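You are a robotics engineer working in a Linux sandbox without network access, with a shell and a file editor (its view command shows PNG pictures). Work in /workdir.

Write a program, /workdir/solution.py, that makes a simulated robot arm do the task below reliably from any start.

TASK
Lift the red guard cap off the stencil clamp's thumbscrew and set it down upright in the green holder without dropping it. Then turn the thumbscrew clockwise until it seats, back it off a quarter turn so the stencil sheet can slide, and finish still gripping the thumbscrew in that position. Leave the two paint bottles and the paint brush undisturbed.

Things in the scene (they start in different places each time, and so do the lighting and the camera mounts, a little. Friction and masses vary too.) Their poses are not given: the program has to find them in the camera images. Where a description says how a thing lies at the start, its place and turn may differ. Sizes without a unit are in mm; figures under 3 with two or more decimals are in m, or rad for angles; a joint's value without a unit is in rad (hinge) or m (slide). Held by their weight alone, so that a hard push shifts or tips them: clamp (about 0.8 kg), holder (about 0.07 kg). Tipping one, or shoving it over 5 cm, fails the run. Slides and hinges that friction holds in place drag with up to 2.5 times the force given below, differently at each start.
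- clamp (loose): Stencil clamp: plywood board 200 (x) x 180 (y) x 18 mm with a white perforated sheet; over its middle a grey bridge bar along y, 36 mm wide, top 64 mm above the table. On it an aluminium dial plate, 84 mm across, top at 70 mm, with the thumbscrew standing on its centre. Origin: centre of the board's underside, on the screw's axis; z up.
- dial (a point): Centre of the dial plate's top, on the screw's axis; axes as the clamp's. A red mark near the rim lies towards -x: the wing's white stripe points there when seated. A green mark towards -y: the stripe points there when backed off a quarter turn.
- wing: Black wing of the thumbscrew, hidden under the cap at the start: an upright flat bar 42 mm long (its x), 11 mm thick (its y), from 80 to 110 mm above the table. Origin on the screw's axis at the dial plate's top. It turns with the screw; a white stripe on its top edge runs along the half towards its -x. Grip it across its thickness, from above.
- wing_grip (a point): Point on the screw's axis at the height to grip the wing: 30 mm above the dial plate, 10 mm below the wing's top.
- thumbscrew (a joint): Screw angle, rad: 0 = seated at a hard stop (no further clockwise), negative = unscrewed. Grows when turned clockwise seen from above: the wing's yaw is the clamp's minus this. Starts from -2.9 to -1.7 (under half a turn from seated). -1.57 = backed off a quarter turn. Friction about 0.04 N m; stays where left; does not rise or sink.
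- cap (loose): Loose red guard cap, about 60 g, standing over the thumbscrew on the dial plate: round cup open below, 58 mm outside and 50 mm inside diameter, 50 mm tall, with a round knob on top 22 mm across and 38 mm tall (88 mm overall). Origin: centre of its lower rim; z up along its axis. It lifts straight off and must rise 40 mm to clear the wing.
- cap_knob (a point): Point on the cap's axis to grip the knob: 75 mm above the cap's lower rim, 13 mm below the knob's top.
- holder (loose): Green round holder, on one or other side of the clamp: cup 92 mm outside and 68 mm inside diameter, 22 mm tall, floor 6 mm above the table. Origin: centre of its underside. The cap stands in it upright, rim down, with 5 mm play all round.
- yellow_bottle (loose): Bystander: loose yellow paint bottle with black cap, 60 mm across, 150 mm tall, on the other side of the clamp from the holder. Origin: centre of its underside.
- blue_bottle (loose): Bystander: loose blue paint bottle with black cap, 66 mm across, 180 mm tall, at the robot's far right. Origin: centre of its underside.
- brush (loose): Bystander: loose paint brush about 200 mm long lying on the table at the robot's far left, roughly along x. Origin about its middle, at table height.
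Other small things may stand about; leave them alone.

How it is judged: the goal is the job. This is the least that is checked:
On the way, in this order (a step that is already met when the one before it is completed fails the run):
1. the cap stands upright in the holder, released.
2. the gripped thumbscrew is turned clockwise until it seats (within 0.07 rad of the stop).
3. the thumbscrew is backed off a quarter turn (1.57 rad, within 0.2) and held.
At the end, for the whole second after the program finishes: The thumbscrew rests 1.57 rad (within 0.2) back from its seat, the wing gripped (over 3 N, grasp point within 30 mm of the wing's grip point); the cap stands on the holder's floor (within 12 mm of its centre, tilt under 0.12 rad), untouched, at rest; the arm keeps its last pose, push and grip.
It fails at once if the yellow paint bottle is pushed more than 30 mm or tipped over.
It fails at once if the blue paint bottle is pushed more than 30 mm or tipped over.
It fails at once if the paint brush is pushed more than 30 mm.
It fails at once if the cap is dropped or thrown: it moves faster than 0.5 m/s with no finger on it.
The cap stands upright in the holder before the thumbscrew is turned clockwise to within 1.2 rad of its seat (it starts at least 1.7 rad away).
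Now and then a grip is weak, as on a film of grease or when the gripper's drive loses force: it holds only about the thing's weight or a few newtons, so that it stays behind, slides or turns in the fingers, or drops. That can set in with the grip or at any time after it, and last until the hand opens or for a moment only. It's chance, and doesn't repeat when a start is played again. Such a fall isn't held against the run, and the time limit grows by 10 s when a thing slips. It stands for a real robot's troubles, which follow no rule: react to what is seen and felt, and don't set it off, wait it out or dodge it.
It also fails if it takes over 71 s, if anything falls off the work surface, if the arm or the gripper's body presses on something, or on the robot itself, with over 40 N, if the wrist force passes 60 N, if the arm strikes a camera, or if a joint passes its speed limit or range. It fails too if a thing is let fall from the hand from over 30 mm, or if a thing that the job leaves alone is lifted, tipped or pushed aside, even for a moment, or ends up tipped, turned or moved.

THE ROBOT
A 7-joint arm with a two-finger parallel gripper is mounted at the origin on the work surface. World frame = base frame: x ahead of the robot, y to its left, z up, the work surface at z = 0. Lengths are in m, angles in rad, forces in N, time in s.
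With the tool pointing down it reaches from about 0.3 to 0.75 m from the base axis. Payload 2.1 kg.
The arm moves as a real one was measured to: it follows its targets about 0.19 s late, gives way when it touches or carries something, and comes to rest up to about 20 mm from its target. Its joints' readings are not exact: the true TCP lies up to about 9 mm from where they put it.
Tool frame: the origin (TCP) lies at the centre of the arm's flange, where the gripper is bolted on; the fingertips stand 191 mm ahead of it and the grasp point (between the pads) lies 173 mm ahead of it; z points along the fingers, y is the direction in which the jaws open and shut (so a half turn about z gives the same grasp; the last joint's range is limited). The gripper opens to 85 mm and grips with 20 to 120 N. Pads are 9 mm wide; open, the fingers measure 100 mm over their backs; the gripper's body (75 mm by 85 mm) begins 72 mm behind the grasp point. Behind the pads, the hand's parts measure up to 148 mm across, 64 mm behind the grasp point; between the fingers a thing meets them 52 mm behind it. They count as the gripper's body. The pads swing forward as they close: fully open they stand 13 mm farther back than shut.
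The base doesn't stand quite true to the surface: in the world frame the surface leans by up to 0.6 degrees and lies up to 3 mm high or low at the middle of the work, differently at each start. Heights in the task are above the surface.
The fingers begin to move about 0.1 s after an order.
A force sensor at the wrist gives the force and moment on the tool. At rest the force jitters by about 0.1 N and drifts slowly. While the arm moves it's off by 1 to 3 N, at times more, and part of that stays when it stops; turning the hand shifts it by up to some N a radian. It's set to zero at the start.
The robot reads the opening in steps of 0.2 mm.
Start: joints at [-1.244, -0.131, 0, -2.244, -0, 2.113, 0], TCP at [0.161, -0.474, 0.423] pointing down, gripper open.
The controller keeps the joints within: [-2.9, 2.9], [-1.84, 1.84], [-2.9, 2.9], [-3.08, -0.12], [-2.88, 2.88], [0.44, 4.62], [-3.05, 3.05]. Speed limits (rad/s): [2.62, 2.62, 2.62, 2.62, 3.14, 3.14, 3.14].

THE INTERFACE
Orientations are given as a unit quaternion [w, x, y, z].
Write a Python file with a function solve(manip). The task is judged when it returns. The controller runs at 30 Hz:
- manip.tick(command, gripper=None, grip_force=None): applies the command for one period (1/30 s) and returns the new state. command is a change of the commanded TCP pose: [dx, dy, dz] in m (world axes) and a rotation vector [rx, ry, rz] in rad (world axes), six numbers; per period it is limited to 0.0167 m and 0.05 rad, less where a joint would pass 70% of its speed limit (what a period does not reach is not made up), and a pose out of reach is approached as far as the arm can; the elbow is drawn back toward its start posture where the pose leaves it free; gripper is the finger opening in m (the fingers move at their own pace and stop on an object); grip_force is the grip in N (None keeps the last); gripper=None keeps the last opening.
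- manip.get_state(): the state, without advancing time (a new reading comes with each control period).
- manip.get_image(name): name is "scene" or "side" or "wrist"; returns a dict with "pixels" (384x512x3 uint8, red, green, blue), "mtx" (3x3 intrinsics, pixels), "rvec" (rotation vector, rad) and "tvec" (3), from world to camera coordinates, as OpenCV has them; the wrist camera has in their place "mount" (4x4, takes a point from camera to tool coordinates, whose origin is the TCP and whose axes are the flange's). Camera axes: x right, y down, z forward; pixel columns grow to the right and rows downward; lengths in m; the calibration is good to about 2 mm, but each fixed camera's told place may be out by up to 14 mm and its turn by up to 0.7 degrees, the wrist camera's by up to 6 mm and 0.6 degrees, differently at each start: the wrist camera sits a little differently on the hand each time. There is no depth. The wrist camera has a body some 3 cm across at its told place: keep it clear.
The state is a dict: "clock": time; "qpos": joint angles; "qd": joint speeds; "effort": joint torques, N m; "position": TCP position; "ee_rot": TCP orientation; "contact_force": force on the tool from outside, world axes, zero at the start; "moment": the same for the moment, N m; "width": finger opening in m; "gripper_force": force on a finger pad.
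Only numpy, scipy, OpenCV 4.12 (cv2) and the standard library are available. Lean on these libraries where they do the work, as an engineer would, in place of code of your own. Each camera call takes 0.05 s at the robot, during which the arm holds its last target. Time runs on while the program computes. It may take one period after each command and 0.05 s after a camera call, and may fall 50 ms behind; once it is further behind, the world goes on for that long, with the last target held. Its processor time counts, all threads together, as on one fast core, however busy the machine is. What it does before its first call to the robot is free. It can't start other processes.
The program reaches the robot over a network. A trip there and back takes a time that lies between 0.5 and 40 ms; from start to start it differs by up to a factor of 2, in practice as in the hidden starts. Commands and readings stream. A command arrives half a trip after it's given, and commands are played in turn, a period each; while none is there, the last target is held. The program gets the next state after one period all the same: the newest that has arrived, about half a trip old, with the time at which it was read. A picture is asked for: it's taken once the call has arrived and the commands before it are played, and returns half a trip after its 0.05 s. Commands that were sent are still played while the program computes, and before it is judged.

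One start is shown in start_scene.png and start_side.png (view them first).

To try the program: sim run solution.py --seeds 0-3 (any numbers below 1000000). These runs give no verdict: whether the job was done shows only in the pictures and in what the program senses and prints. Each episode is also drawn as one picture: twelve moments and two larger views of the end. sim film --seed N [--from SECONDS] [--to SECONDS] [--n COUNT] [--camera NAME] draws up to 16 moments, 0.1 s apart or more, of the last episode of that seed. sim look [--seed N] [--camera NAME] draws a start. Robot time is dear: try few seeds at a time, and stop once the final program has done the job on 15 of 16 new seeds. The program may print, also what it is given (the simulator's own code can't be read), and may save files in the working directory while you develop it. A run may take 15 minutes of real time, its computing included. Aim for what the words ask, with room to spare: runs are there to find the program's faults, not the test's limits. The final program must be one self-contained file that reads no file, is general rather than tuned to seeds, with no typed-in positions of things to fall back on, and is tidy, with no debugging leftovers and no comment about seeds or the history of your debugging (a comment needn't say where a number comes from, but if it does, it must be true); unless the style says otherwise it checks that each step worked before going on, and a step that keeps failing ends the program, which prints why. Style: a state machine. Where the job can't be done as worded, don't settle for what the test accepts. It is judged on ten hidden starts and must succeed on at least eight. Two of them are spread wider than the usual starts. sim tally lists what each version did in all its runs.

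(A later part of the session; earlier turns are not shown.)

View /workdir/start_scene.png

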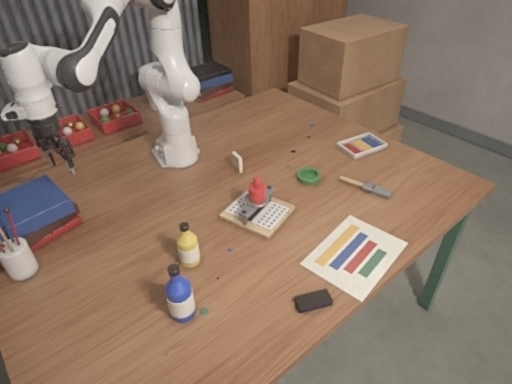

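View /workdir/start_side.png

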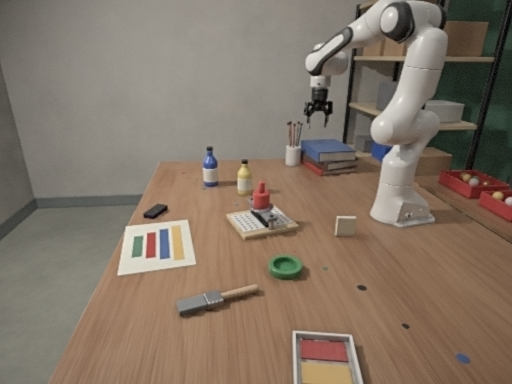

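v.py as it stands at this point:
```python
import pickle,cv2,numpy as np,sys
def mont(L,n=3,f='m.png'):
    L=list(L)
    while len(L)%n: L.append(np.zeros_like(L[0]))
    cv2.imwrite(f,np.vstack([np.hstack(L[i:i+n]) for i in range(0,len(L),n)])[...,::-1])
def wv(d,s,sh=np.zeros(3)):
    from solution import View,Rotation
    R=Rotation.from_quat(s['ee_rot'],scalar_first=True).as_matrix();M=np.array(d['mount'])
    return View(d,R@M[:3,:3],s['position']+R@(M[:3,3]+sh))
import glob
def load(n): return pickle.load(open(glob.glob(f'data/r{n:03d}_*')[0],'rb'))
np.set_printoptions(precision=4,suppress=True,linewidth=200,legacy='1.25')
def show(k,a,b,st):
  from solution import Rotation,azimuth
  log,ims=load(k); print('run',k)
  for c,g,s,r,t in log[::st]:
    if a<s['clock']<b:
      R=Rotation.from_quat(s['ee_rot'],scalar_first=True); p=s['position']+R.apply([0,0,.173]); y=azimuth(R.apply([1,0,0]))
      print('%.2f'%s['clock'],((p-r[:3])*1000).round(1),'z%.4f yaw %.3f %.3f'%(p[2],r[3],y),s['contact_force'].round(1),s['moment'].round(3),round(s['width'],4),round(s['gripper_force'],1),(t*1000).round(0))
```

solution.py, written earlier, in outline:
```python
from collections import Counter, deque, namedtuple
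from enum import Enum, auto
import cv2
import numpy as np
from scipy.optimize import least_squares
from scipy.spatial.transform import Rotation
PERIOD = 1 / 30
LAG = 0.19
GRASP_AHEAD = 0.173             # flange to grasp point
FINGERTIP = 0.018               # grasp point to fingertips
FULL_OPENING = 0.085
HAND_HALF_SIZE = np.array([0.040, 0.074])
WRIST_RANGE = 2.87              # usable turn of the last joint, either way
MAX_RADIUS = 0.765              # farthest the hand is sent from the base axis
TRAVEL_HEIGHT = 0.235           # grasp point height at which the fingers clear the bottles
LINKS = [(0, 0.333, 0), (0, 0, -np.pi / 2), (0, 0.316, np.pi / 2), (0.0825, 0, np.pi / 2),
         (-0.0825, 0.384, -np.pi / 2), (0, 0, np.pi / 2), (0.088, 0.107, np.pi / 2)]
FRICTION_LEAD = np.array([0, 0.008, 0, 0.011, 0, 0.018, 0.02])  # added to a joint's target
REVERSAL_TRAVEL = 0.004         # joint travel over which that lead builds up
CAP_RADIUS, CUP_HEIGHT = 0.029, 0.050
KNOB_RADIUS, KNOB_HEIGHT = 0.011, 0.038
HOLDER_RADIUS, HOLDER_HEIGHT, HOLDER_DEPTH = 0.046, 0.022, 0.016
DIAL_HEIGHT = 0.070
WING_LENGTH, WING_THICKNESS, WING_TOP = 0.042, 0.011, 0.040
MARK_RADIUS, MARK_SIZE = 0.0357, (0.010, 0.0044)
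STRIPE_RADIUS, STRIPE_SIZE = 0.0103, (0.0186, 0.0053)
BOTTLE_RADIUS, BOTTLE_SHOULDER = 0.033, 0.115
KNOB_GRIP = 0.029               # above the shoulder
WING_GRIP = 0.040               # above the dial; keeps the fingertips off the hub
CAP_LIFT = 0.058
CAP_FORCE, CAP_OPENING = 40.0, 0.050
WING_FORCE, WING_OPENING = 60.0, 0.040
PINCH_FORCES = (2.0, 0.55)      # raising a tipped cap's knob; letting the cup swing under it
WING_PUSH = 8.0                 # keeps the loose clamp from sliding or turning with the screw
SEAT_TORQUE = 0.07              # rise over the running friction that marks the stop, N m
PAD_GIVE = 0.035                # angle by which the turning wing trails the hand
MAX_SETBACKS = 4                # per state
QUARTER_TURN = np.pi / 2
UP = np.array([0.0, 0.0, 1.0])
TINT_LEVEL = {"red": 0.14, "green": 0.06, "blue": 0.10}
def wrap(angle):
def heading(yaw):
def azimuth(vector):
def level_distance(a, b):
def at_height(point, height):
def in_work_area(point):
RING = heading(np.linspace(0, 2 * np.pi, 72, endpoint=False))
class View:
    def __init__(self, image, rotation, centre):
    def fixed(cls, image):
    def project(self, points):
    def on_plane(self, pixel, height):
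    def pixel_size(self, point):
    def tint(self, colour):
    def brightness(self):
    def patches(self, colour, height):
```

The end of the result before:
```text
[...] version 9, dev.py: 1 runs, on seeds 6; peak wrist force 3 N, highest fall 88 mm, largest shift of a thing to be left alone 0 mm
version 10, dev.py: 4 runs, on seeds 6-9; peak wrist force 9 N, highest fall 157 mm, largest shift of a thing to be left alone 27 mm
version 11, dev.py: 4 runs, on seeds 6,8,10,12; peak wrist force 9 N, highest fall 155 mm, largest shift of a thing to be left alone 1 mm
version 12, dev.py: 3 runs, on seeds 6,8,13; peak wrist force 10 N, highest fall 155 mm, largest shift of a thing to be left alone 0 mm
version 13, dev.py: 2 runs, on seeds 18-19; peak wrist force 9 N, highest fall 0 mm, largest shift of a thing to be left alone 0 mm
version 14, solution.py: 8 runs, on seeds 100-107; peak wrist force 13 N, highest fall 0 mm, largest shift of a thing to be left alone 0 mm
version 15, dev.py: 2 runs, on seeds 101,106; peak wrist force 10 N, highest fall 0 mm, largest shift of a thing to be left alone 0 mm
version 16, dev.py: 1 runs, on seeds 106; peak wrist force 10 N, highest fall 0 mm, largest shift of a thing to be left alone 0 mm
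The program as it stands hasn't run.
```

```bash
cd /workdir; sed -n 335,675p solution.py
```

```text
    """Flange velocity (linear, angular; world axes) per joint speed."""
    frame, axes, origins = np.eye(4), [], []
    for (a, d, alpha), angle in zip(LINKS, joints):
        ca, sa, c, s = np.cos(alpha), np.sin(alpha), np.cos(angle), np.sin(angle)
        frame = frame @ [[c, -s, 0, a], [s * ca, c * ca, -sa, -d * sa],
                         [s * sa, c * sa, ca, d * ca], [0, 0, 0, 1]]
        axes.append(frame[:3, 2])
        origins.append(frame[:3, 3])
    return np.vstack([np.cross(axes, frame[:3, 3] - origins).T, np.transpose(axes)])


def yaw_terms(yaw):
    """The terms in which the wrist sensor's offset is modelled."""
    return np.stack([np.ones_like(yaw), np.cos(yaw), np.sin(yaw)], axis=-1)


class Arm:
    """Leads the grasp point along smooth paths and trims out the arm's sag and friction."""

    def __init__(self, manip):
        self.manip = manip
        self.state = manip.get_state()
        self.sent = (np.array(self.state["position"]), self.rotation)
        self.ref = np.r_[self.point, azimuth(self.rotation.apply([1, 0, 0]))]  # x, y, z, yaw
        self.history = deque([np.r_[self.clock, self.ref]], maxlen=12)
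        self.trim = np.zeros(6)
        self.velocity = np.zeros(3)
        self.directions = np.zeros(7)       # which way each joint was last led, -1 to 1
        self.idle_wrenches = []             # (yaw, wrench) read with the hand open and slow
        self.wrench_bias = None             # weights of `yaw_terms`, set while complying
        self.push = 0.0                     # downward force to keep while complying
        self.give = np.zeros(3)             # shift of the target that keeps that force
        self.opening, self.grip_force = FULL_OPENING, CAP_FORCE
        self.camera_shift = np.zeros(3)     # correction of the wrist camera's place, tool axes

    # Readings

    @property
    def clock(self):
        return self.state["clock"]

    @property
    def rotation(self):
        return Rotation.from_quat(self.state["ee_rot"], scalar_first=True)

    @property
    def point(self):
        return self.state["position"] + self.rotation.apply(GRASP_AHEAD * UP)

    @property
    def yaw(self):
        """The hand's yaw, unwrapped to lie near the reference's."""
        return self.ref[3] + wrap(azimuth(self.rotation.apply([1, 0, 0])) - self.ref[3])

    @property
    def wrench(self):
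        return np.r_[self.state["contact_force"], self.state["moment"]]

    @property
    def load(self):
        """While complying, the wrench less the sensor's offset."""
        return self.wrench - yaw_terms(self.yaw) @ self.wrench_bias

    def touch_sensor(self, limit):
        """A test for whether the upward force on the hand has since grown by `limit`."""
        start = self.wrench[2]
        return lambda: self.wrench[2] - start > limit

    # Control

    def tracking_lead(self):
        """PI correction for the gap between the hand and where it should be by now."""
        times, *columns = np.array(self.history).T
        due = np.array([np.interp(self.clock - LAG, times, column) for column in columns])
        error = twist((self.point, self.rotation), (due[:3], attitude(due[3])))
        stuck = np.abs(self.velocity) < 0.001
        unstick = stuck * np.clip(6 * error[:3], -0.008, 0.008)
        self.trim += PERIOD * np.r_[2.5 * error[:3] + unstick, 1.5 * error[3:]]
        self.trim[:3] = np.clip(self.trim[:3], -0.05, 0.05)
        return self.trim + 0.25 * error

    def complying_lead(self):
        """Correction that yields to any force but the wanted push."""
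        excess = self.load[:3] - self.push * UP
        excess -= np.clip(excess, -0.7, 0.7)
        self.give = np.clip(self.give + PERIOD * 0.003 * excess, -0.03, 0.03)
        return self.trim + np.r_[self.give, 0, 0, 0]

    def friction_lead(self):
        """Flange offset that carries the joints through their friction, the way they are led."""
        last = self.history[-1][1:]
        motion = twist(flange_pose(last[:3], attitude(last[3])),
                       flange_pose(self.ref[:3], attitude(self.ref[3])))
        jac = jacobian(self.state["qpos"])
        change = np.clip(np.linalg.pinv(jac, 0.02) @ motion / REVERSAL_TRAVEL, -0.5, 0.5)
        self.directions = np.clip(self.directions + change, -1, 1)
        return jac @ (FRICTION_LEAD * self.directions)

    def step(self):
        """Send one period's command towards the reference pose."""
        lead = self.tracking_lead() if self.wrench_bias is None else self.complying_lead()
        position, rotation = flange_pose(self.ref[:3] + lead[:3],
                                         Rotation.from_rotvec(lead[3:]) * attitude(self.ref[3]))
        friction = self.friction_lead()
        target = (position + friction[:3], Rotation.from_rotvec(friction[3:]) * rotation)
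        point, clock = self.point, self.clock
        self.state = self.manip.tick(twist(self.sent, target), self.opening, self.grip_force)
        self.sent = target
        self.history.append(np.r_[self.clock, self.ref])
        self.velocity = (self.point - point) / max(self.clock - clock, PERIOD)
        if self.opening > 0 and np.linalg.norm(self.velocity) < 0.05:
            self.idle_wrenches.append((self.yaw, self.wrench))

    def comply(self):
        """From now on yield to what the hand holds, and press down on it with `self.push`."""
        yaws, wrenches = (np.array(column) for column in zip(*self.idle_wrenches))
        terms = yaw_terms(yaws)
        self.wrench_bias = np.linalg.solve(terms.T @ terms + np.diag([0, 1, 1]),
                                           terms.T @ wrenches)
        self.wrench_bias[0] += self.load
        self.push = 0.0

    def stop_complying(self):
        """Ease off the push and go back to holding the pose."""
        if self.wrench_bias is not None:
            for give in np.linspace(self.give, 0, 8):
                self.give = give
                self.step()
        self.wrench_bias, self.give = None, np.zeros(3)

    # Motion

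    def wait(self, duration, until=None):
        """Hold the reference. True if `until` cut the wait short."""
        for _ in range(round(duration / PERIOD)):
            self.step()
            if until and until():
                return True
        return False

    def move(self, point=None, yaw=None, speed=0.35, turn_rate=1.3, steady=False, until=None):
        """Move in a straight line, eased unless `steady`. True if `until` cut the move short."""
        start = self.ref.copy()
        goal = np.r_[start[:3] if point is None else point, start[3] if yaw is None else yaw]
        goal[:2] *= min(1.0, MAX_RADIUS / np.hypot(*goal[:2]))
        distance, turn = np.linalg.norm((goal - start)[:3]), abs(goal[3] - start[3])
        duration = max(distance / speed, turn / turn_rate)
        if not steady:
            duration = max(1.5 * duration, np.sqrt(10 * distance), np.sqrt(turn))
        for u in np.linspace(0, 1, int(duration / PERIOD) + 2)[1:]:
            self.ref = start + (goal - start) * (u if steady else u * u * (3 - 2 * u))
            self.step()
            if until and until():
                return True
        return False

    def settle(self, tolerance, timeout=1.5):
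        """Wait until the grasp point rests near its reference."""
        self.wait(LAG)
        self.wait(timeout, lambda: np.linalg.norm(self.ref[:3] - self.point) < tolerance
                  and np.linalg.norm(self.velocity) < 0.004
                  and abs(self.state["qd"][6]) < 0.05)

    def halt(self):
        """Take the height and yaw that the hand has reached as the reference."""
        self.ref[2], self.ref[3] = self.point[2], self.yaw
        self.history.clear()
        self.history.append(np.r_[self.clock, self.ref])

    def inward_turn(self, angle):
        """The yaw that lies `angle` from the present one, towards the wrist's mid-range."""
        return self.ref[3] - np.copysign(angle, self.ref[3] - azimuth(self.ref))

    # Fingers

    def close(self, force):
        self.opening, self.grip_force = 0.0, force
        self.wait(1.0, lambda: self.state["gripper_force"] > 0.8 * force)
        self.wait(0.15)

    def open(self, opening):
        self.opening = opening
        self.wait(1.0, lambda: abs(self.state["width"] - opening) < 0.002)

    def pinch(self, force):
        """Nudge the opening towards a grip lighter than the gripper's own least force."""
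        self.opening += np.clip(2e-5 * (self.state["gripper_force"] - force), -5e-5, 5e-5)

    def holds(self, thickness):
        """Whether the fingers press firmly on something of this thickness (the pads yield)."""
        return (-0.005 < self.state["width"] - thickness < 0.002
                and self.state["gripper_force"] > 0.5 * self.grip_force)

    # Wrist camera

    def look(self):
        image = self.manip.get_image("wrist")
        self.state = self.manip.get_state()
        mount, hand = np.asarray(image["mount"]), self.rotation.as_matrix()
        return View(image, hand @ mount[:3, :3],
                    self.state["position"] + hand @ (mount[:3, 3] + self.camera_shift))

    def calibrate(self, first, second):
        """Correct the camera's place from two (place, hand rotation) sightings of one thing.

        Returns the correction in world axes for the second sighting. Sightings from nearly the
        same yaw change little.
        """
        levers = (second[1].as_matrix() - first[1].as_matrix())[:2, :2]
        gap = (first[0] - second[0])[:2]
        shift = np.r_[np.linalg.solve(levers.T @ levers + 0.05 * np.eye(2), levers.T @ gap), 0.0]
        self.camera_shift += shift
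        return second[1].apply(shift)


# --------------------------------------------------------------------------------------- job

class GiveUp(Exception):
    pass


class State(Enum):
    LOCATE = auto()
    SURVEY_HOLDER = auto()
    SURVEY_CAP = auto()
    GRIP_CAP = auto()
    LIFT_CAP = auto()
    CARRY_CAP = auto()
    LOWER_CAP = auto()
    CHECK_CAP = auto()
    SURVEY_WING = auto()
    GRIP_WING = auto()
    TURN_IN = auto()
    SEAT = auto()
    BACK_OFF = auto()
    CHECK_HOLD = auto()
    DONE = auto()
    # Recovery
    FIND_LOST_CAP = auto()
    STAND_CAP_UP = auto()
    RELEASE_WING = auto()


class Job:
    """The state machine: each state has a method of its name, which returns the next state."""

    def __init__(self, manip):
        self.manip, self.arm = manip, Arm(manip)
        self.state = State.LOCATE
        self.setbacks = Counter()
        self.cap_places, self.holder_places, self.bottles = [], [], []  # rough places
        self.cap = self.holder = self.dial = self.screw = None
        self.carry_yaw = None
        self.hang = None                # the held cap's shoulder, from the grasp point
        self.yaw_when_seen = None       # the hand's yaw when the screw was last read
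        self.seated = False

    def run(self):
        try:
            while self.state is not State.DONE:
                self.state = getattr(self, self.state.name.lower())()
            print(f"{self.arm.clock:.1f} s: done, thumbscrew held at {self.screw.angle:.2f} rad")
        except GiveUp as reason:
            print(f"{self.arm.clock:.1f} s: giving up in {self.state.name}: {reason}")

    def setback(self, reason, next_state):
        """Note that the current step failed; give up if it keeps failing."""
        self.setbacks[self.state] += 1
        if self.setbacks[self.state] >= MAX_SETBACKS:
            raise GiveUp(reason)
        print(f"{self.arm.clock:.1f} s: {self.state.name}: {reason}")
        return next_state

    # What is known and seen of the cap, the holder and the bottle beside it

    def fixed_views(self):
        return [View.fixed(self.manip.get_image(name)) for name in ("scene", "side")]

    def clearance(self, place, yaw):
        """The gap between the hand at `place` and the blue bottle, counted up to 5 cm."""
        axes = heading(np.array([yaw, yaw + QUARTER_TURN]))
        gaps = [np.linalg.norm(np.maximum(np.abs(axes @ (bottle - place)) - HAND_HALF_SIZE, 0))
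                for bottle in self.bottles]
        return min([0.05] + [gap - BOTTLE_RADIUS for gap in gaps])

    def clear_yaw(self, place):
        """The hand yaw nearest the present one that keeps the hand clear at `place`."""
        return min(azimuth(place) + np.linspace(-1.7, 1.7, 35),
                   key=lambda yaw: 0.003 * abs(yaw - self.arm.ref[3]) - self.clearance(place, yaw))

    def see_holder(self, view):
        """Look for the holder anywhere in a wrist picture. False if it is not seen."""
        for guess in candidates([view], "green", HOLDER_HEIGHT, 0.0066):
            place, share = fit_holder(view, guess, 0.02)
            if share > 0.6 and abs(place[2] - HOLDER_HEIGHT) < 0.03:
                self.holder = place
                return True
        return False

    def refine_holder(self, view):
        """Update the holder's place from the part of it that shows round the cap."""
        place, share = fit_holder(view, self.holder, 0.002)
        if share > 0.35:
            self.holder = place

    @staticmethod
    def see_upright_cap(view, height):
        """The shoulder of an upright cap in a wrist picture, expected near `height`, or None."""
        for guess in candidates([view], "red", height, 0.0028)[:2]:
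            place, share = fit_cap(view, guess)
            if share > 0.65:
                return place
        return None

    def see_held_cap(self, view):
        """Update how the cap hangs in the fingers. False if it is not seen there."""
        for hang in (self.hang, self.hang - 0.02 * UP):
            place, share = fit_cap(view, self.arm.point + hang)
            if share > 0.4:
                self.hang = place - self.arm.point
                return True
        return False

    def cap_gone(self):
        return self.arm.state["width"] < KNOB_RADIUS

    def in_holder(self, cap):
        return (level_distance(cap, self.holder) < 0.009
                and cap[2] - self.holder[2] < CUP_HEIGHT - HOLDER_DEPTH + 0.009)

    # States: the cap

    def locate(self):
        arm = self.arm
        views = self.fixed_views()
        self.bottles = candidates(views[:1], "blue", BOTTLE_SHOULDER, 0.0022)
        if self.setbacks:
            views.append(arm.look())
        self.cap_places = candidates(views, "red", DIAL_HEIGHT + 0.035, 0.0032)
        self.holder_places = candidates(views, "green", 0.015, 0.0040)
        if self.cap_places and self.holder_places:
```

```bash
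cd /workdir; cat > reg2.py <<'E'
from v import *
import solution as N, old as O, os
from solution import Rotation,UP,wrap,azimuth,RING,CAP_RADIUS,sample,fit_outlines
def pt(s):
    R=Rotation.from_quat(s['ee_rot'],scalar_first=True); return R,s['position']+R.apply([0,0,.173])
D={}
for k in list(range(9,28))+[31,36,37,38,39,40,41,42,43]:
    log,ims=load(k); W=[(d,s) for n,d,s in ims if n=='wrist']
    S=[]
    for d,s in W[1:8]:
        v=wv(d,s); R,p=pt(s)
        if s['width']>.08 and p[2]<.21:
            c=N.candidates([v],'red',.12,.0028)
            if c:
                x,q=N.fit_cap(v,c[0])
                if q>.6: S.append((x,R,q))
    a,b=S[:2]
    if k==43:a,b=S[1:3]
    sh=np.r_[np.linalg.lstsq((b[1].as_matrix()-a[1].as_matrix())[:2,:2],(a[0]-b[0])[:2])[0],0]
    D[k]=[(wv(d,s,sh),*pt(s)) for d,s in W if abs(s['width']-.0205)<.002 and s['gripper_force']>30]
    if k==43: print([(round(s['clock'],1),s['width'],round(s['gripper_force'])) for d,s in W])
def mk(lo,hi,reach=12,gain=.3):
    def f(view,guess):
        red=view.tint('red')
        level=np.percentile(sample(red, view.project(guess + 0.7 * CAP_RADIUS * RING)[None]), 60)
        red=gain*np.clip(red/max(level,.14),lo,hi)
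        p,(q,)=fit_outlines(view,[red],lambda p:[(p+CAP_RADIUS*RING,RING)],guess,np.full(3,.02),(reach,4,2))
        return p,q
    return f
V={'old':O.fit_cap,'.4,1.1':mk(.4,1.1),'.25,9':mk(.25,9),'.15,9':mk(.15,9),'-9,9 r6':mk(-9,9,6),'.15,9 r6':mk(.15,9,6)}
print(list(V))
for k in D:
    o=[]
    for n,f in V.items():
        h=np.array([[*R.inv().apply(x-p)*1e3,q] for v,R,p in D[k] for x,q in [f(v,p-.029*UP)]]).reshape(-1,4)
        if len(h): o.append('%4.1f z%.1f..%.1f q%.2f'%(np.ptp(h[:,:2],axis=0).max(),h[:,2].min(),h[:,2].max(),h[:,3].min()))
    print(k,' | '.join(o))
E
python3 reg2.py
```

```text
[(4.7, 0.085013, 0), (8.2, 0.085013, 0), (13.5, 0.085013, 0), (14.3, 0.085013, 0), (17.0, 0.085013, 0), (19.4, 0.085013, 0), (21.8, 0.085013, 0), (23.3, 0.049981000000000005, 0), (25.8, 0.020687, 27), (27.6, 0.020687, 27), (28.9, 0.020687, 27), (32.9, 0.049981000000000005, 0), (37.4, 0.070064, 0), (38.7, 0.070064, 0), (41.7, 0.008003000000000001, 61), (45.4, 0.070064, 0), (49.4, 0.070064, 0), (52.5, 0.008003000000000001, 62), (55.2, 0.008003000000000001, 62), (57.3, 0.070064, 0), (58.1, 0.070064, 0), (59.4, 0.070064, 0), (60.9, 0.070064, 0), (63.1, 0.008154, 61), (65.2, 0.070064, 0), (65.5, 0.070064, 0), (68.1, 0.008003000000000001, 61), (68.7, 0.008003000000000001, 62)]
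['old', '.4,1.1', '.25,9', '.15,9', '-9,9 r6', '.15,9 r6']
9  0.4 z29.8..30.0 q0.58 |  0.5 z31.0..33.5 q0.56 |  0.6 z30.3..31.4 q0.53 |  0.4 z30.1..30.4 q0.57 |  0.6 z29.7..30.8 q0.57 |  0.4 z29.9..30.2 q0.57
10  0.2 z28.8..30.0 q0.51 |  0.4 z30.8..31.5 q0.50 |  0.2 z30.0..30.8 q0.51 |  0.3 z29.5..30.7 q0.53 |  0.3 z28.1..29.9 q0.51 |  0.4 z29.3..30.9 q0.50
11  0.3 z28.4..29.2 q0.54 |  1.0 z30.6..34.7 q0.50 |  1.1 z28.5..33.8 q0.43 |  0.6 z29.1..32.6 q0.50 |  0.4 z28.3..29.1 q0.54 |  0.9 z28.8..33.3 q0.51
12  1.1 z28.0..30.9 q0.54 |  0.7 z31.9..33.5 q0.50 |  0.7 z30.7..32.6 q0.50 |  0.7 z29.8..31.3 q0.50 |  1.0 z28.2..30.8 q0.54 |  0.7 z30.0..31.1 q0.53
13  0.2 z27.5..28.3 q0.58 |  0.6 z28.6..29.6 q0.53 |  0.6 z27.4..28.8 q0.54 |  0.6 z27.2..28.6 q0.56 |  0.3 z27.2..28.3 q0.60 |  0.6 z27.4..28.6 q0.56
14  0.8 z28.4..30.8 q0.51 |  0.8 z30.5..33.4 q0.40 |  0.8 z29.6..33.7 q0.42 |  0.4 z29.7..31.6 q0.51 |  0.7 z29.0..31.1 q0.53 |  0.5 z29.2..31.8 q0.47
15  0.2 z29.6..30.3 q0.57 |  1.0 z31.2..34.6 q0.49 |  0.4 z30.2..31.4 q0.53 |  0.2 z30.2..30.8 q0.57 |  0.2 z29.6..30.3 q0.58 |  0.2 z30.4..31.2 q0.57
16  0.0 z31.8..31.8 q0.65 |  0.0 z32.9..32.9 q0.61 |  0.0 z32.1..32.1 q0.61 |  0.0 z31.7..31.7 q0.65 |  0.0 z31.6..31.6 q0.65 |  0.0 z31.5..31.5 q0.65
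17  0.0 z28.3..28.3 q0.61 |  0.0 z31.7..31.7 q0.58 |  0.0 z30.4..30.4 q0.57 |  0.0 z29.4..29.4 q0.58 |  0.0 z28.3..28.3 q0.60 |  0.0 z29.1..29.1 q0.58
18  0.1 z27.6..27.9 q0.62 |  0.3 z28.8..30.2 q0.65 |  0.2 z27.7..29.0 q0.64 |  0.2 z28.0..28.0 q0.60 |  0.2 z27.6..28.6 q0.60 |  0.2 z28.0..28.4 q0.62
19  0.0 z30.9..30.9 q0.60 |  0.0 z32.2..32.2 q0.58 |  0.0 z31.5..31.5 q0.58 |  0.0 z31.0..31.0 q0.60 |  0.0 z30.6..30.6 q0.61 |  0.0 z31.1..31.1 q0.60
20  1.1 z24.7..28.3 q0.67 |  1.5 z25.8..31.2 q0.46 |  1.3 z24.9..29.3 q0.47 |  1.1 z24.8..28.5 q0.49 |  1.1 z24.8..28.2 q0.67 |  1.2 z24.8..28.6 q0.47
21  0.6 z29.7..31.5 q0.57 |  0.7 z30.9..33.0 q0.53 |  0.5 z30.5..31.8 q0.57 |  0.4 z30.6..31.7 q0.58 |  0.6 z29.7..31.1 q0.54 |  0.3 z30.3..31.0 q0.57
22  0.5 z28.0..29.6 q0.60 |  0.6 z29.3..31.2 q0.60 |  0.4 z28.4..29.9 q0.58 |  0.4 z28.3..29.3 q0.61 |  0.4 z27.8..29.4 q0.62 |  0.4 z28.4..29.5 q0.58
23  0.7 z28.0..30.2 q0.51 |  1.1 z29.4..33.0 q0.49 |  0.8 z29.4..31.5 q0.53 |  0.7 z29.3..31.1 q0.56 |  0.5 z28.8..30.1 q0.56 |  0.7 z29.4..31.0 q0.58
24  0.6 z28.3..29.8 q0.56 |  0.9 z29.6..32.2 q0.53 |  0.7 z28.7..30.3 q0.51 |  0.7 z28.1..29.7 q0.53 |  0.7 z27.4..29.3 q0.53 |  0.6 z28.4..29.6 q0.51
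25  0.4 z29.9..30.9 q0.61 |  0.6 z30.9..32.7 q0.57 |  0.5 z29.8..31.4 q0.60 |  0.5 z29.8..31.4 q0.62 |  0.4 z29.8..30.8 q0.62 |  0.5 z29.8..31.3 q0.62
26  0.3 z28.3..29.3 q0.65 |  0.4 z30.0..31.4 q0.57 |  0.4 z28.7..29.8 q0.60 |  0.3 z28.6..29.4 q0.62 |  0.4 z27.7..29.1 q0.67 |  0.3 z28.5..29.2 q0.64
27  0.6 z26.8..29.1 q0.51 |  0.2 z30.8..32.3 q0.49 |  0.4 z29.5..31.1 q0.53 |  0.1 z28.6..29.5 q0.53 |  0.6 z26.8..29.4 q0.54 |  0.4 z28.4..30.8 q0.54
31  1.4 z28.6..31.9 q0.56 |  1.8 z30.3..34.3 q0.53 |  1.6 z28.9..32.2 q0.56 |  1.4 z29.1..32.3 q0.56 |  1.5 z28.3..31.7 q0.58 |  1.4 z28.9..32.0 q0.56
36  0.6 z27.9..30.0 q0.53 |  0.8 z29.5..31.8 q0.53 |  0.8 z28.3..31.1 q0.54 |  0.6 z28.2..30.2 q0.53 |  0.9 z26.4..29.9 q0.51 |  0.5 z28.6..30.0 q0.53
37  0.5 z27.9..29.0 q0.54 |  0.5 z28.9..31.1 q0.53 |  0.5 z28.2..29.3 q0.57 |  0.5 z27.6..29.2 q0.57 |  0.5 z27.7..29.0 q0.56 |  0.5 z27.2..29.0 q0.57
38  0.4 z26.7..29.3 q0.57 |  1.3 z29.1..34.5 q0.58 |  1.4 z27.3..33.4 q0.58 |  1.4 z26.7..32.9 q0.57 |  0.4 z26.7..29.8 q0.58 |  1.3 z26.6..32.4 q0.56
39  0.2 z31.2..32.5 q0.60 |  0.9 z32.3..35.5 q0.58 |  0.6 z31.7..33.5 q0.58 |  0.5 z31.6..32.8 q0.60 |  0.2 z31.0..32.4 q0.57 |  0.5 z31.5..33.1 q0.60
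40  0.3 z28.6..29.5 q0.58 |  0.9 z30.0..32.5 q0.57 |  0.8 z28.4..31.2 q0.57 |  0.7 z28.3..30.9 q0.57 |  0.3 z28.7..29.5 q0.56 |  0.5 z28.6..30.7 q0.58
41  0.1 z29.0..29.8 q0.56 |  0.4 z30.8..32.4 q0.49 |  0.2 z30.5..31.0 q0.57 |  0.2 z29.7..30.2 q0.58 |  0.6 z26.9..30.0 q0.53 |  0.3 z29.5..30.4 q0.58
42  0.9 z28.9..30.6 q0.57 |  0.5 z32.1..33.2 q0.50 |  0.4 z31.1..31.6 q0.50 |  0.4 z30.2..31.5 q0.53 |  0.8 z29.0..30.7 q0.56 |  0.5 z30.1..30.8 q0.54
43
```

```bash
cd /workdir; sed -i "s/s\['gripper_force'\]>30/s['gripper_force']>20/; /^V=/,\$d" reg2.py; cat >> reg2.py <<'E'
V={'old':O.fit_cap,'n12':mk(-9,9),'n6':mk(-9,9,6),'n5':mk(-9,9,5),'0,r6':mk(0,9,6),'.15 r12':mk(.15,9),'.15,9 r6':mk(.15,9,6)}
print(list(V))
rng=np.random.default_rng(0)
G=rng.normal(size=(8,3))*[.0007,.0007,.002]
for k in D:
    o=[]
    for n,f in V.items():
        h=np.array([[*R.inv().apply(x-p)*1e3,q] for v,R,p in D[k] for g in G for x,q in [f(v,p-.029*UP+g)]]).reshape(-1,4)
        if len(h): o.append('%4.1f z%.0f..%.0f q%.2f'%(np.ptp(h[:,:2],axis=0).max(),h[:,2].min(),h[:,2].max(),h[:,3].min()))
    print(k,' | '.join(o))
mont([D[k][i][0].rgb.astype('uint8') for k in (42,43) for i in (0,1,2)])
E
python3 reg2.py
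```

View /workdir/m.png

```text
[(4.7, 0.085013, 0), (8.2, 0.085013, 0), (13.5, 0.085013, 0), (14.3, 0.085013, 0), (17.0, 0.085013, 0), (19.4, 0.085013, 0), (21.8, 0.085013, 0), (23.3, 0.049981000000000005, 0), (25.8, 0.020687, 27), (27.6, 0.020687, 27), (28.9, 0.020687, 27), (32.9, 0.049981000000000005, 0), (37.4, 0.070064, 0), (38.7, 0.070064, 0), (41.7, 0.008003000000000001, 61), (45.4, 0.070064, 0), (49.4, 0.070064, 0), (52.5, 0.008003000000000001, 62), (55.2, 0.008003000000000001, 62), (57.3, 0.070064, 0), (58.1, 0.070064, 0), (59.4, 0.070064, 0), (60.9, 0.070064, 0), (63.1, 0.008154, 61), (65.2, 0.070064, 0), (65.5, 0.070064, 0), (68.1, 0.008003000000000001, 61), (68.7, 0.008003000000000001, 62)]
['old', 'n12', 'n6', 'n5', '0,r6', '.15 r12', '.15,9 r6']
9  0.6 z29..30 q0.56 |  0.6 z29..30 q0.56 |  0.6 z29..31 q0.57 |  0.6 z29..30 q0.57 |  0.6 z30..31 q0.58 |  0.5 z30..31 q0.56 |  0.6 z30..31 q0.56
10  0.3 z29..30 q0.50 |  0.3 z29..30 q0.51 |  0.5 z28..30 q0.47 |  0.6 z28..31 q0.44 |  0.5 z29..31 q0.54 |  0.5 z29..31 q0.50 |  0.5 z29..31 q0.50
11  0.5 z28..30 q0.54 |  0.5 z28..30 q0.53 |  0.6 z28..31 q0.54 |  0.6 z28..30 q0.54 |  1.0 z28..33 q0.53 |  1.2 z28..34 q0.49 |  1.0 z28..33 q0.49
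12  1.2 z28..32 q0.53 |  1.2 z28..32 q0.53 |  1.1 z28..31 q0.53 |  1.1 z28..31 q0.51 |  0.7 z30..32 q0.56 |  0.8 z30..32 q0.49 |  0.7 z30..32 q0.51
13  0.3 z27..28 q0.57 |  0.4 z27..29 q0.54 |  0.3 z27..28 q0.57 |  0.4 z27..28 q0.57 |  0.6 z27..29 q0.53 |  0.6 z27..29 q0.54 |  0.6 z27..29 q0.53
14  0.9 z28..31 q0.50 |  1.0 z28..32 q0.50 |  1.0 z28..32 q0.50 |  0.9 z28..32 q0.50 |  0.6 z29..32 q0.49 |  0.7 z29..32 q0.44 |  0.6 z29..32 q0.47
15  0.3 z29..31 q0.56 |  0.3 z29..31 q0.57 |  0.3 z29..31 q0.56 |  0.3 z29..31 q0.57 |  0.5 z29..31 q0.60 |  0.4 z30..31 q0.56 |  0.3 z30..31 q0.57
16  0.1 z31..32 q0.64 |  0.1 z31..32 q0.64 |  0.1 z31..32 q0.62 |  0.1 z31..32 q0.65 |  0.1 z31..32 q0.62 |  0.1 z32..32 q0.60 |  0.1 z31..32 q0.62
17  0.1 z28..29 q0.60 |  0.1 z28..29 q0.60 |  0.1 z28..29 q0.58 |  0.1 z28..29 q0.60 |  0.1 z28..29 q0.58 |  0.1 z29..29 q0.57 |  0.1 z29..29 q0.57
18  0.2 z28..28 q0.58 |  0.2 z28..29 q0.60 |  0.2 z28..29 q0.60 |  0.3 z28..29 q0.60 |  0.2 z28..29 q0.60 |  0.3 z28..28 q0.60 |  0.2 z28..29 q0.60
19  0.1 z31..31 q0.57 |  0.1 z31..31 q0.57 |  0.1 z31..31 q0.57 |  0.1 z31..31 q0.57 |  0.1 z31..31 q0.58 |  0.1 z31..31 q0.58 |  0.1 z31..31 q0.58
20  1.2 z25..28 q0.64 |  1.1 z25..28 q0.65 |  1.2 z25..28 q0.65 |  1.2 z25..28 q0.65 |  1.1 z25..28 q0.53 |  1.2 z25..29 q0.47 |  1.2 z25..29 q0.47
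21  0.7 z29..32 q0.56 |  0.8 z29..32 q0.58 |  0.8 z29..32 q0.54 |  0.7 z29..31 q0.56 |  0.5 z30..32 q0.56 |  0.5 z30..32 q0.56 |  0.6 z30..32 q0.56
22  0.5 z28..30 q0.60 |  0.5 z28..30 q0.60 |  0.5 z28..30 q0.58 |  0.5 z28..30 q0.60 |  0.4 z28..30 q0.58 |  0.4 z28..30 q0.58 |  0.4 z28..30 q0.58
23  0.7 z29..31 q0.51 |  3.1 z28..31 q0.22 |  0.7 z28..30 q0.54 |  0.9 z28..31 q0.53 |  0.6 z29..31 q0.60 |  0.7 z29..31 q0.57 |  0.7 z29..31 q0.56
24  0.8 z28..30 q0.53 |  1.1 z26..30 q0.50 |  1.1 z26..30 q0.49 |  1.2 z26..30 q0.51 |  0.8 z28..30 q0.54 |  0.9 z27..30 q0.51 |  0.9 z27..29 q0.51
25  0.4 z30..31 q0.61 |  0.4 z30..31 q0.61 |  0.4 z30..31 q0.61 |  0.5 z30..31 q0.61 |  0.5 z30..31 q0.64 |  0.6 z30..31 q0.60 |  0.6 z30..32 q0.60
26  0.5 z28..29 q0.62 |  0.5 z27..29 q0.62 |  0.4 z28..29 q0.65 |  0.5 z27..29 q0.62 |  0.4 z28..29 q0.64 |  0.4 z29..29 q0.61 |  0.4 z28..29 q0.61
27  0.7 z27..30 q0.50 |  0.7 z27..30 q0.49 |  0.7 z27..30 q0.51 |  0.7 z27..30 q0.50 |  0.3 z28..30 q0.50 |  0.5 z28..31 q0.50 |  0.4 z28..31 q0.50
31  1.5 z28..32 q0.54 |  1.5 z29..32 q0.54 |  1.5 z28..32 q0.56 |  1.6 z28..32 q0.56 |  1.5 z28..32 q0.56 |  1.5 z29..32 q0.56 |  1.5 z29..32 q0.56
36  1.1 z26..30 q0.46 |  1.2 z25..30 q0.44 |  1.2 z25..30 q0.44 |  1.2 z25..30 q0.44 |  0.5 z28..30 q0.50 |  0.8 z28..30 q0.53 |  0.5 z28..30 q0.49
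37  0.5 z27..29 q0.54 |  0.5 z28..29 q0.54 |  0.5 z27..29 q0.54 |  0.5 z27..29 q0.54 |  0.5 z27..29 q0.54 |  0.6 z27..29 q0.56 |  0.6 z27..29 q0.56
38  0.5 z27..30 q0.57 |  0.4 z27..30 q0.58 |  0.6 z27..30 q0.56 |  0.5 z27..30 q0.58 |  1.1 z27..32 q0.56 |  1.4 z27..33 q0.56 |  1.4 z27..33 q0.56
39  0.3 z31..33 q0.54 |  0.3 z31..33 q0.54 |  0.3 z31..33 q0.54 |  0.3 z31..33 q0.57 |  0.5 z31..33 q0.58 |  0.6 z31..33 q0.58 |  0.6 z31..33 q0.58
40  0.4 z28..30 q0.56 |  0.4 z28..30 q0.56 |  0.4 z28..30 q0.56 |  0.4 z28..30 q0.57 |  0.6 z28..31 q0.56 |  0.7 z28..31 q0.56 |  0.7 z28..31 q0.56
41  0.7 z27..30 q0.50 |  0.7 z27..30 q0.50 |  0.8 z27..31 q0.49 |  0.8 z27..31 q0.50 |  0.4 z29..31 q0.57 |  0.4 z29..31 q0.57 |  0.4 z29..31 q0.53
42  0.9 z29..31 q0.54 |  0.8 z29..31 q0.54 |  0.9 z29..31 q0.54 |  0.9 z29..31 q0.54 |  0.7 z30..31 q0.54 |  0.7 z30..31 q0.51 |  0.6 z30..31 q0.50
43  0.6 z30..34 q0.54 |  0.4 z30..33 q0.57 |  0.4 z30..33 q0.56 |  0.4 z30..33 q0.57 |  0.7 z30..34 q0.53 |  0.6 z30..34 q0.53 |  0.8 z30..34 q0.53
```

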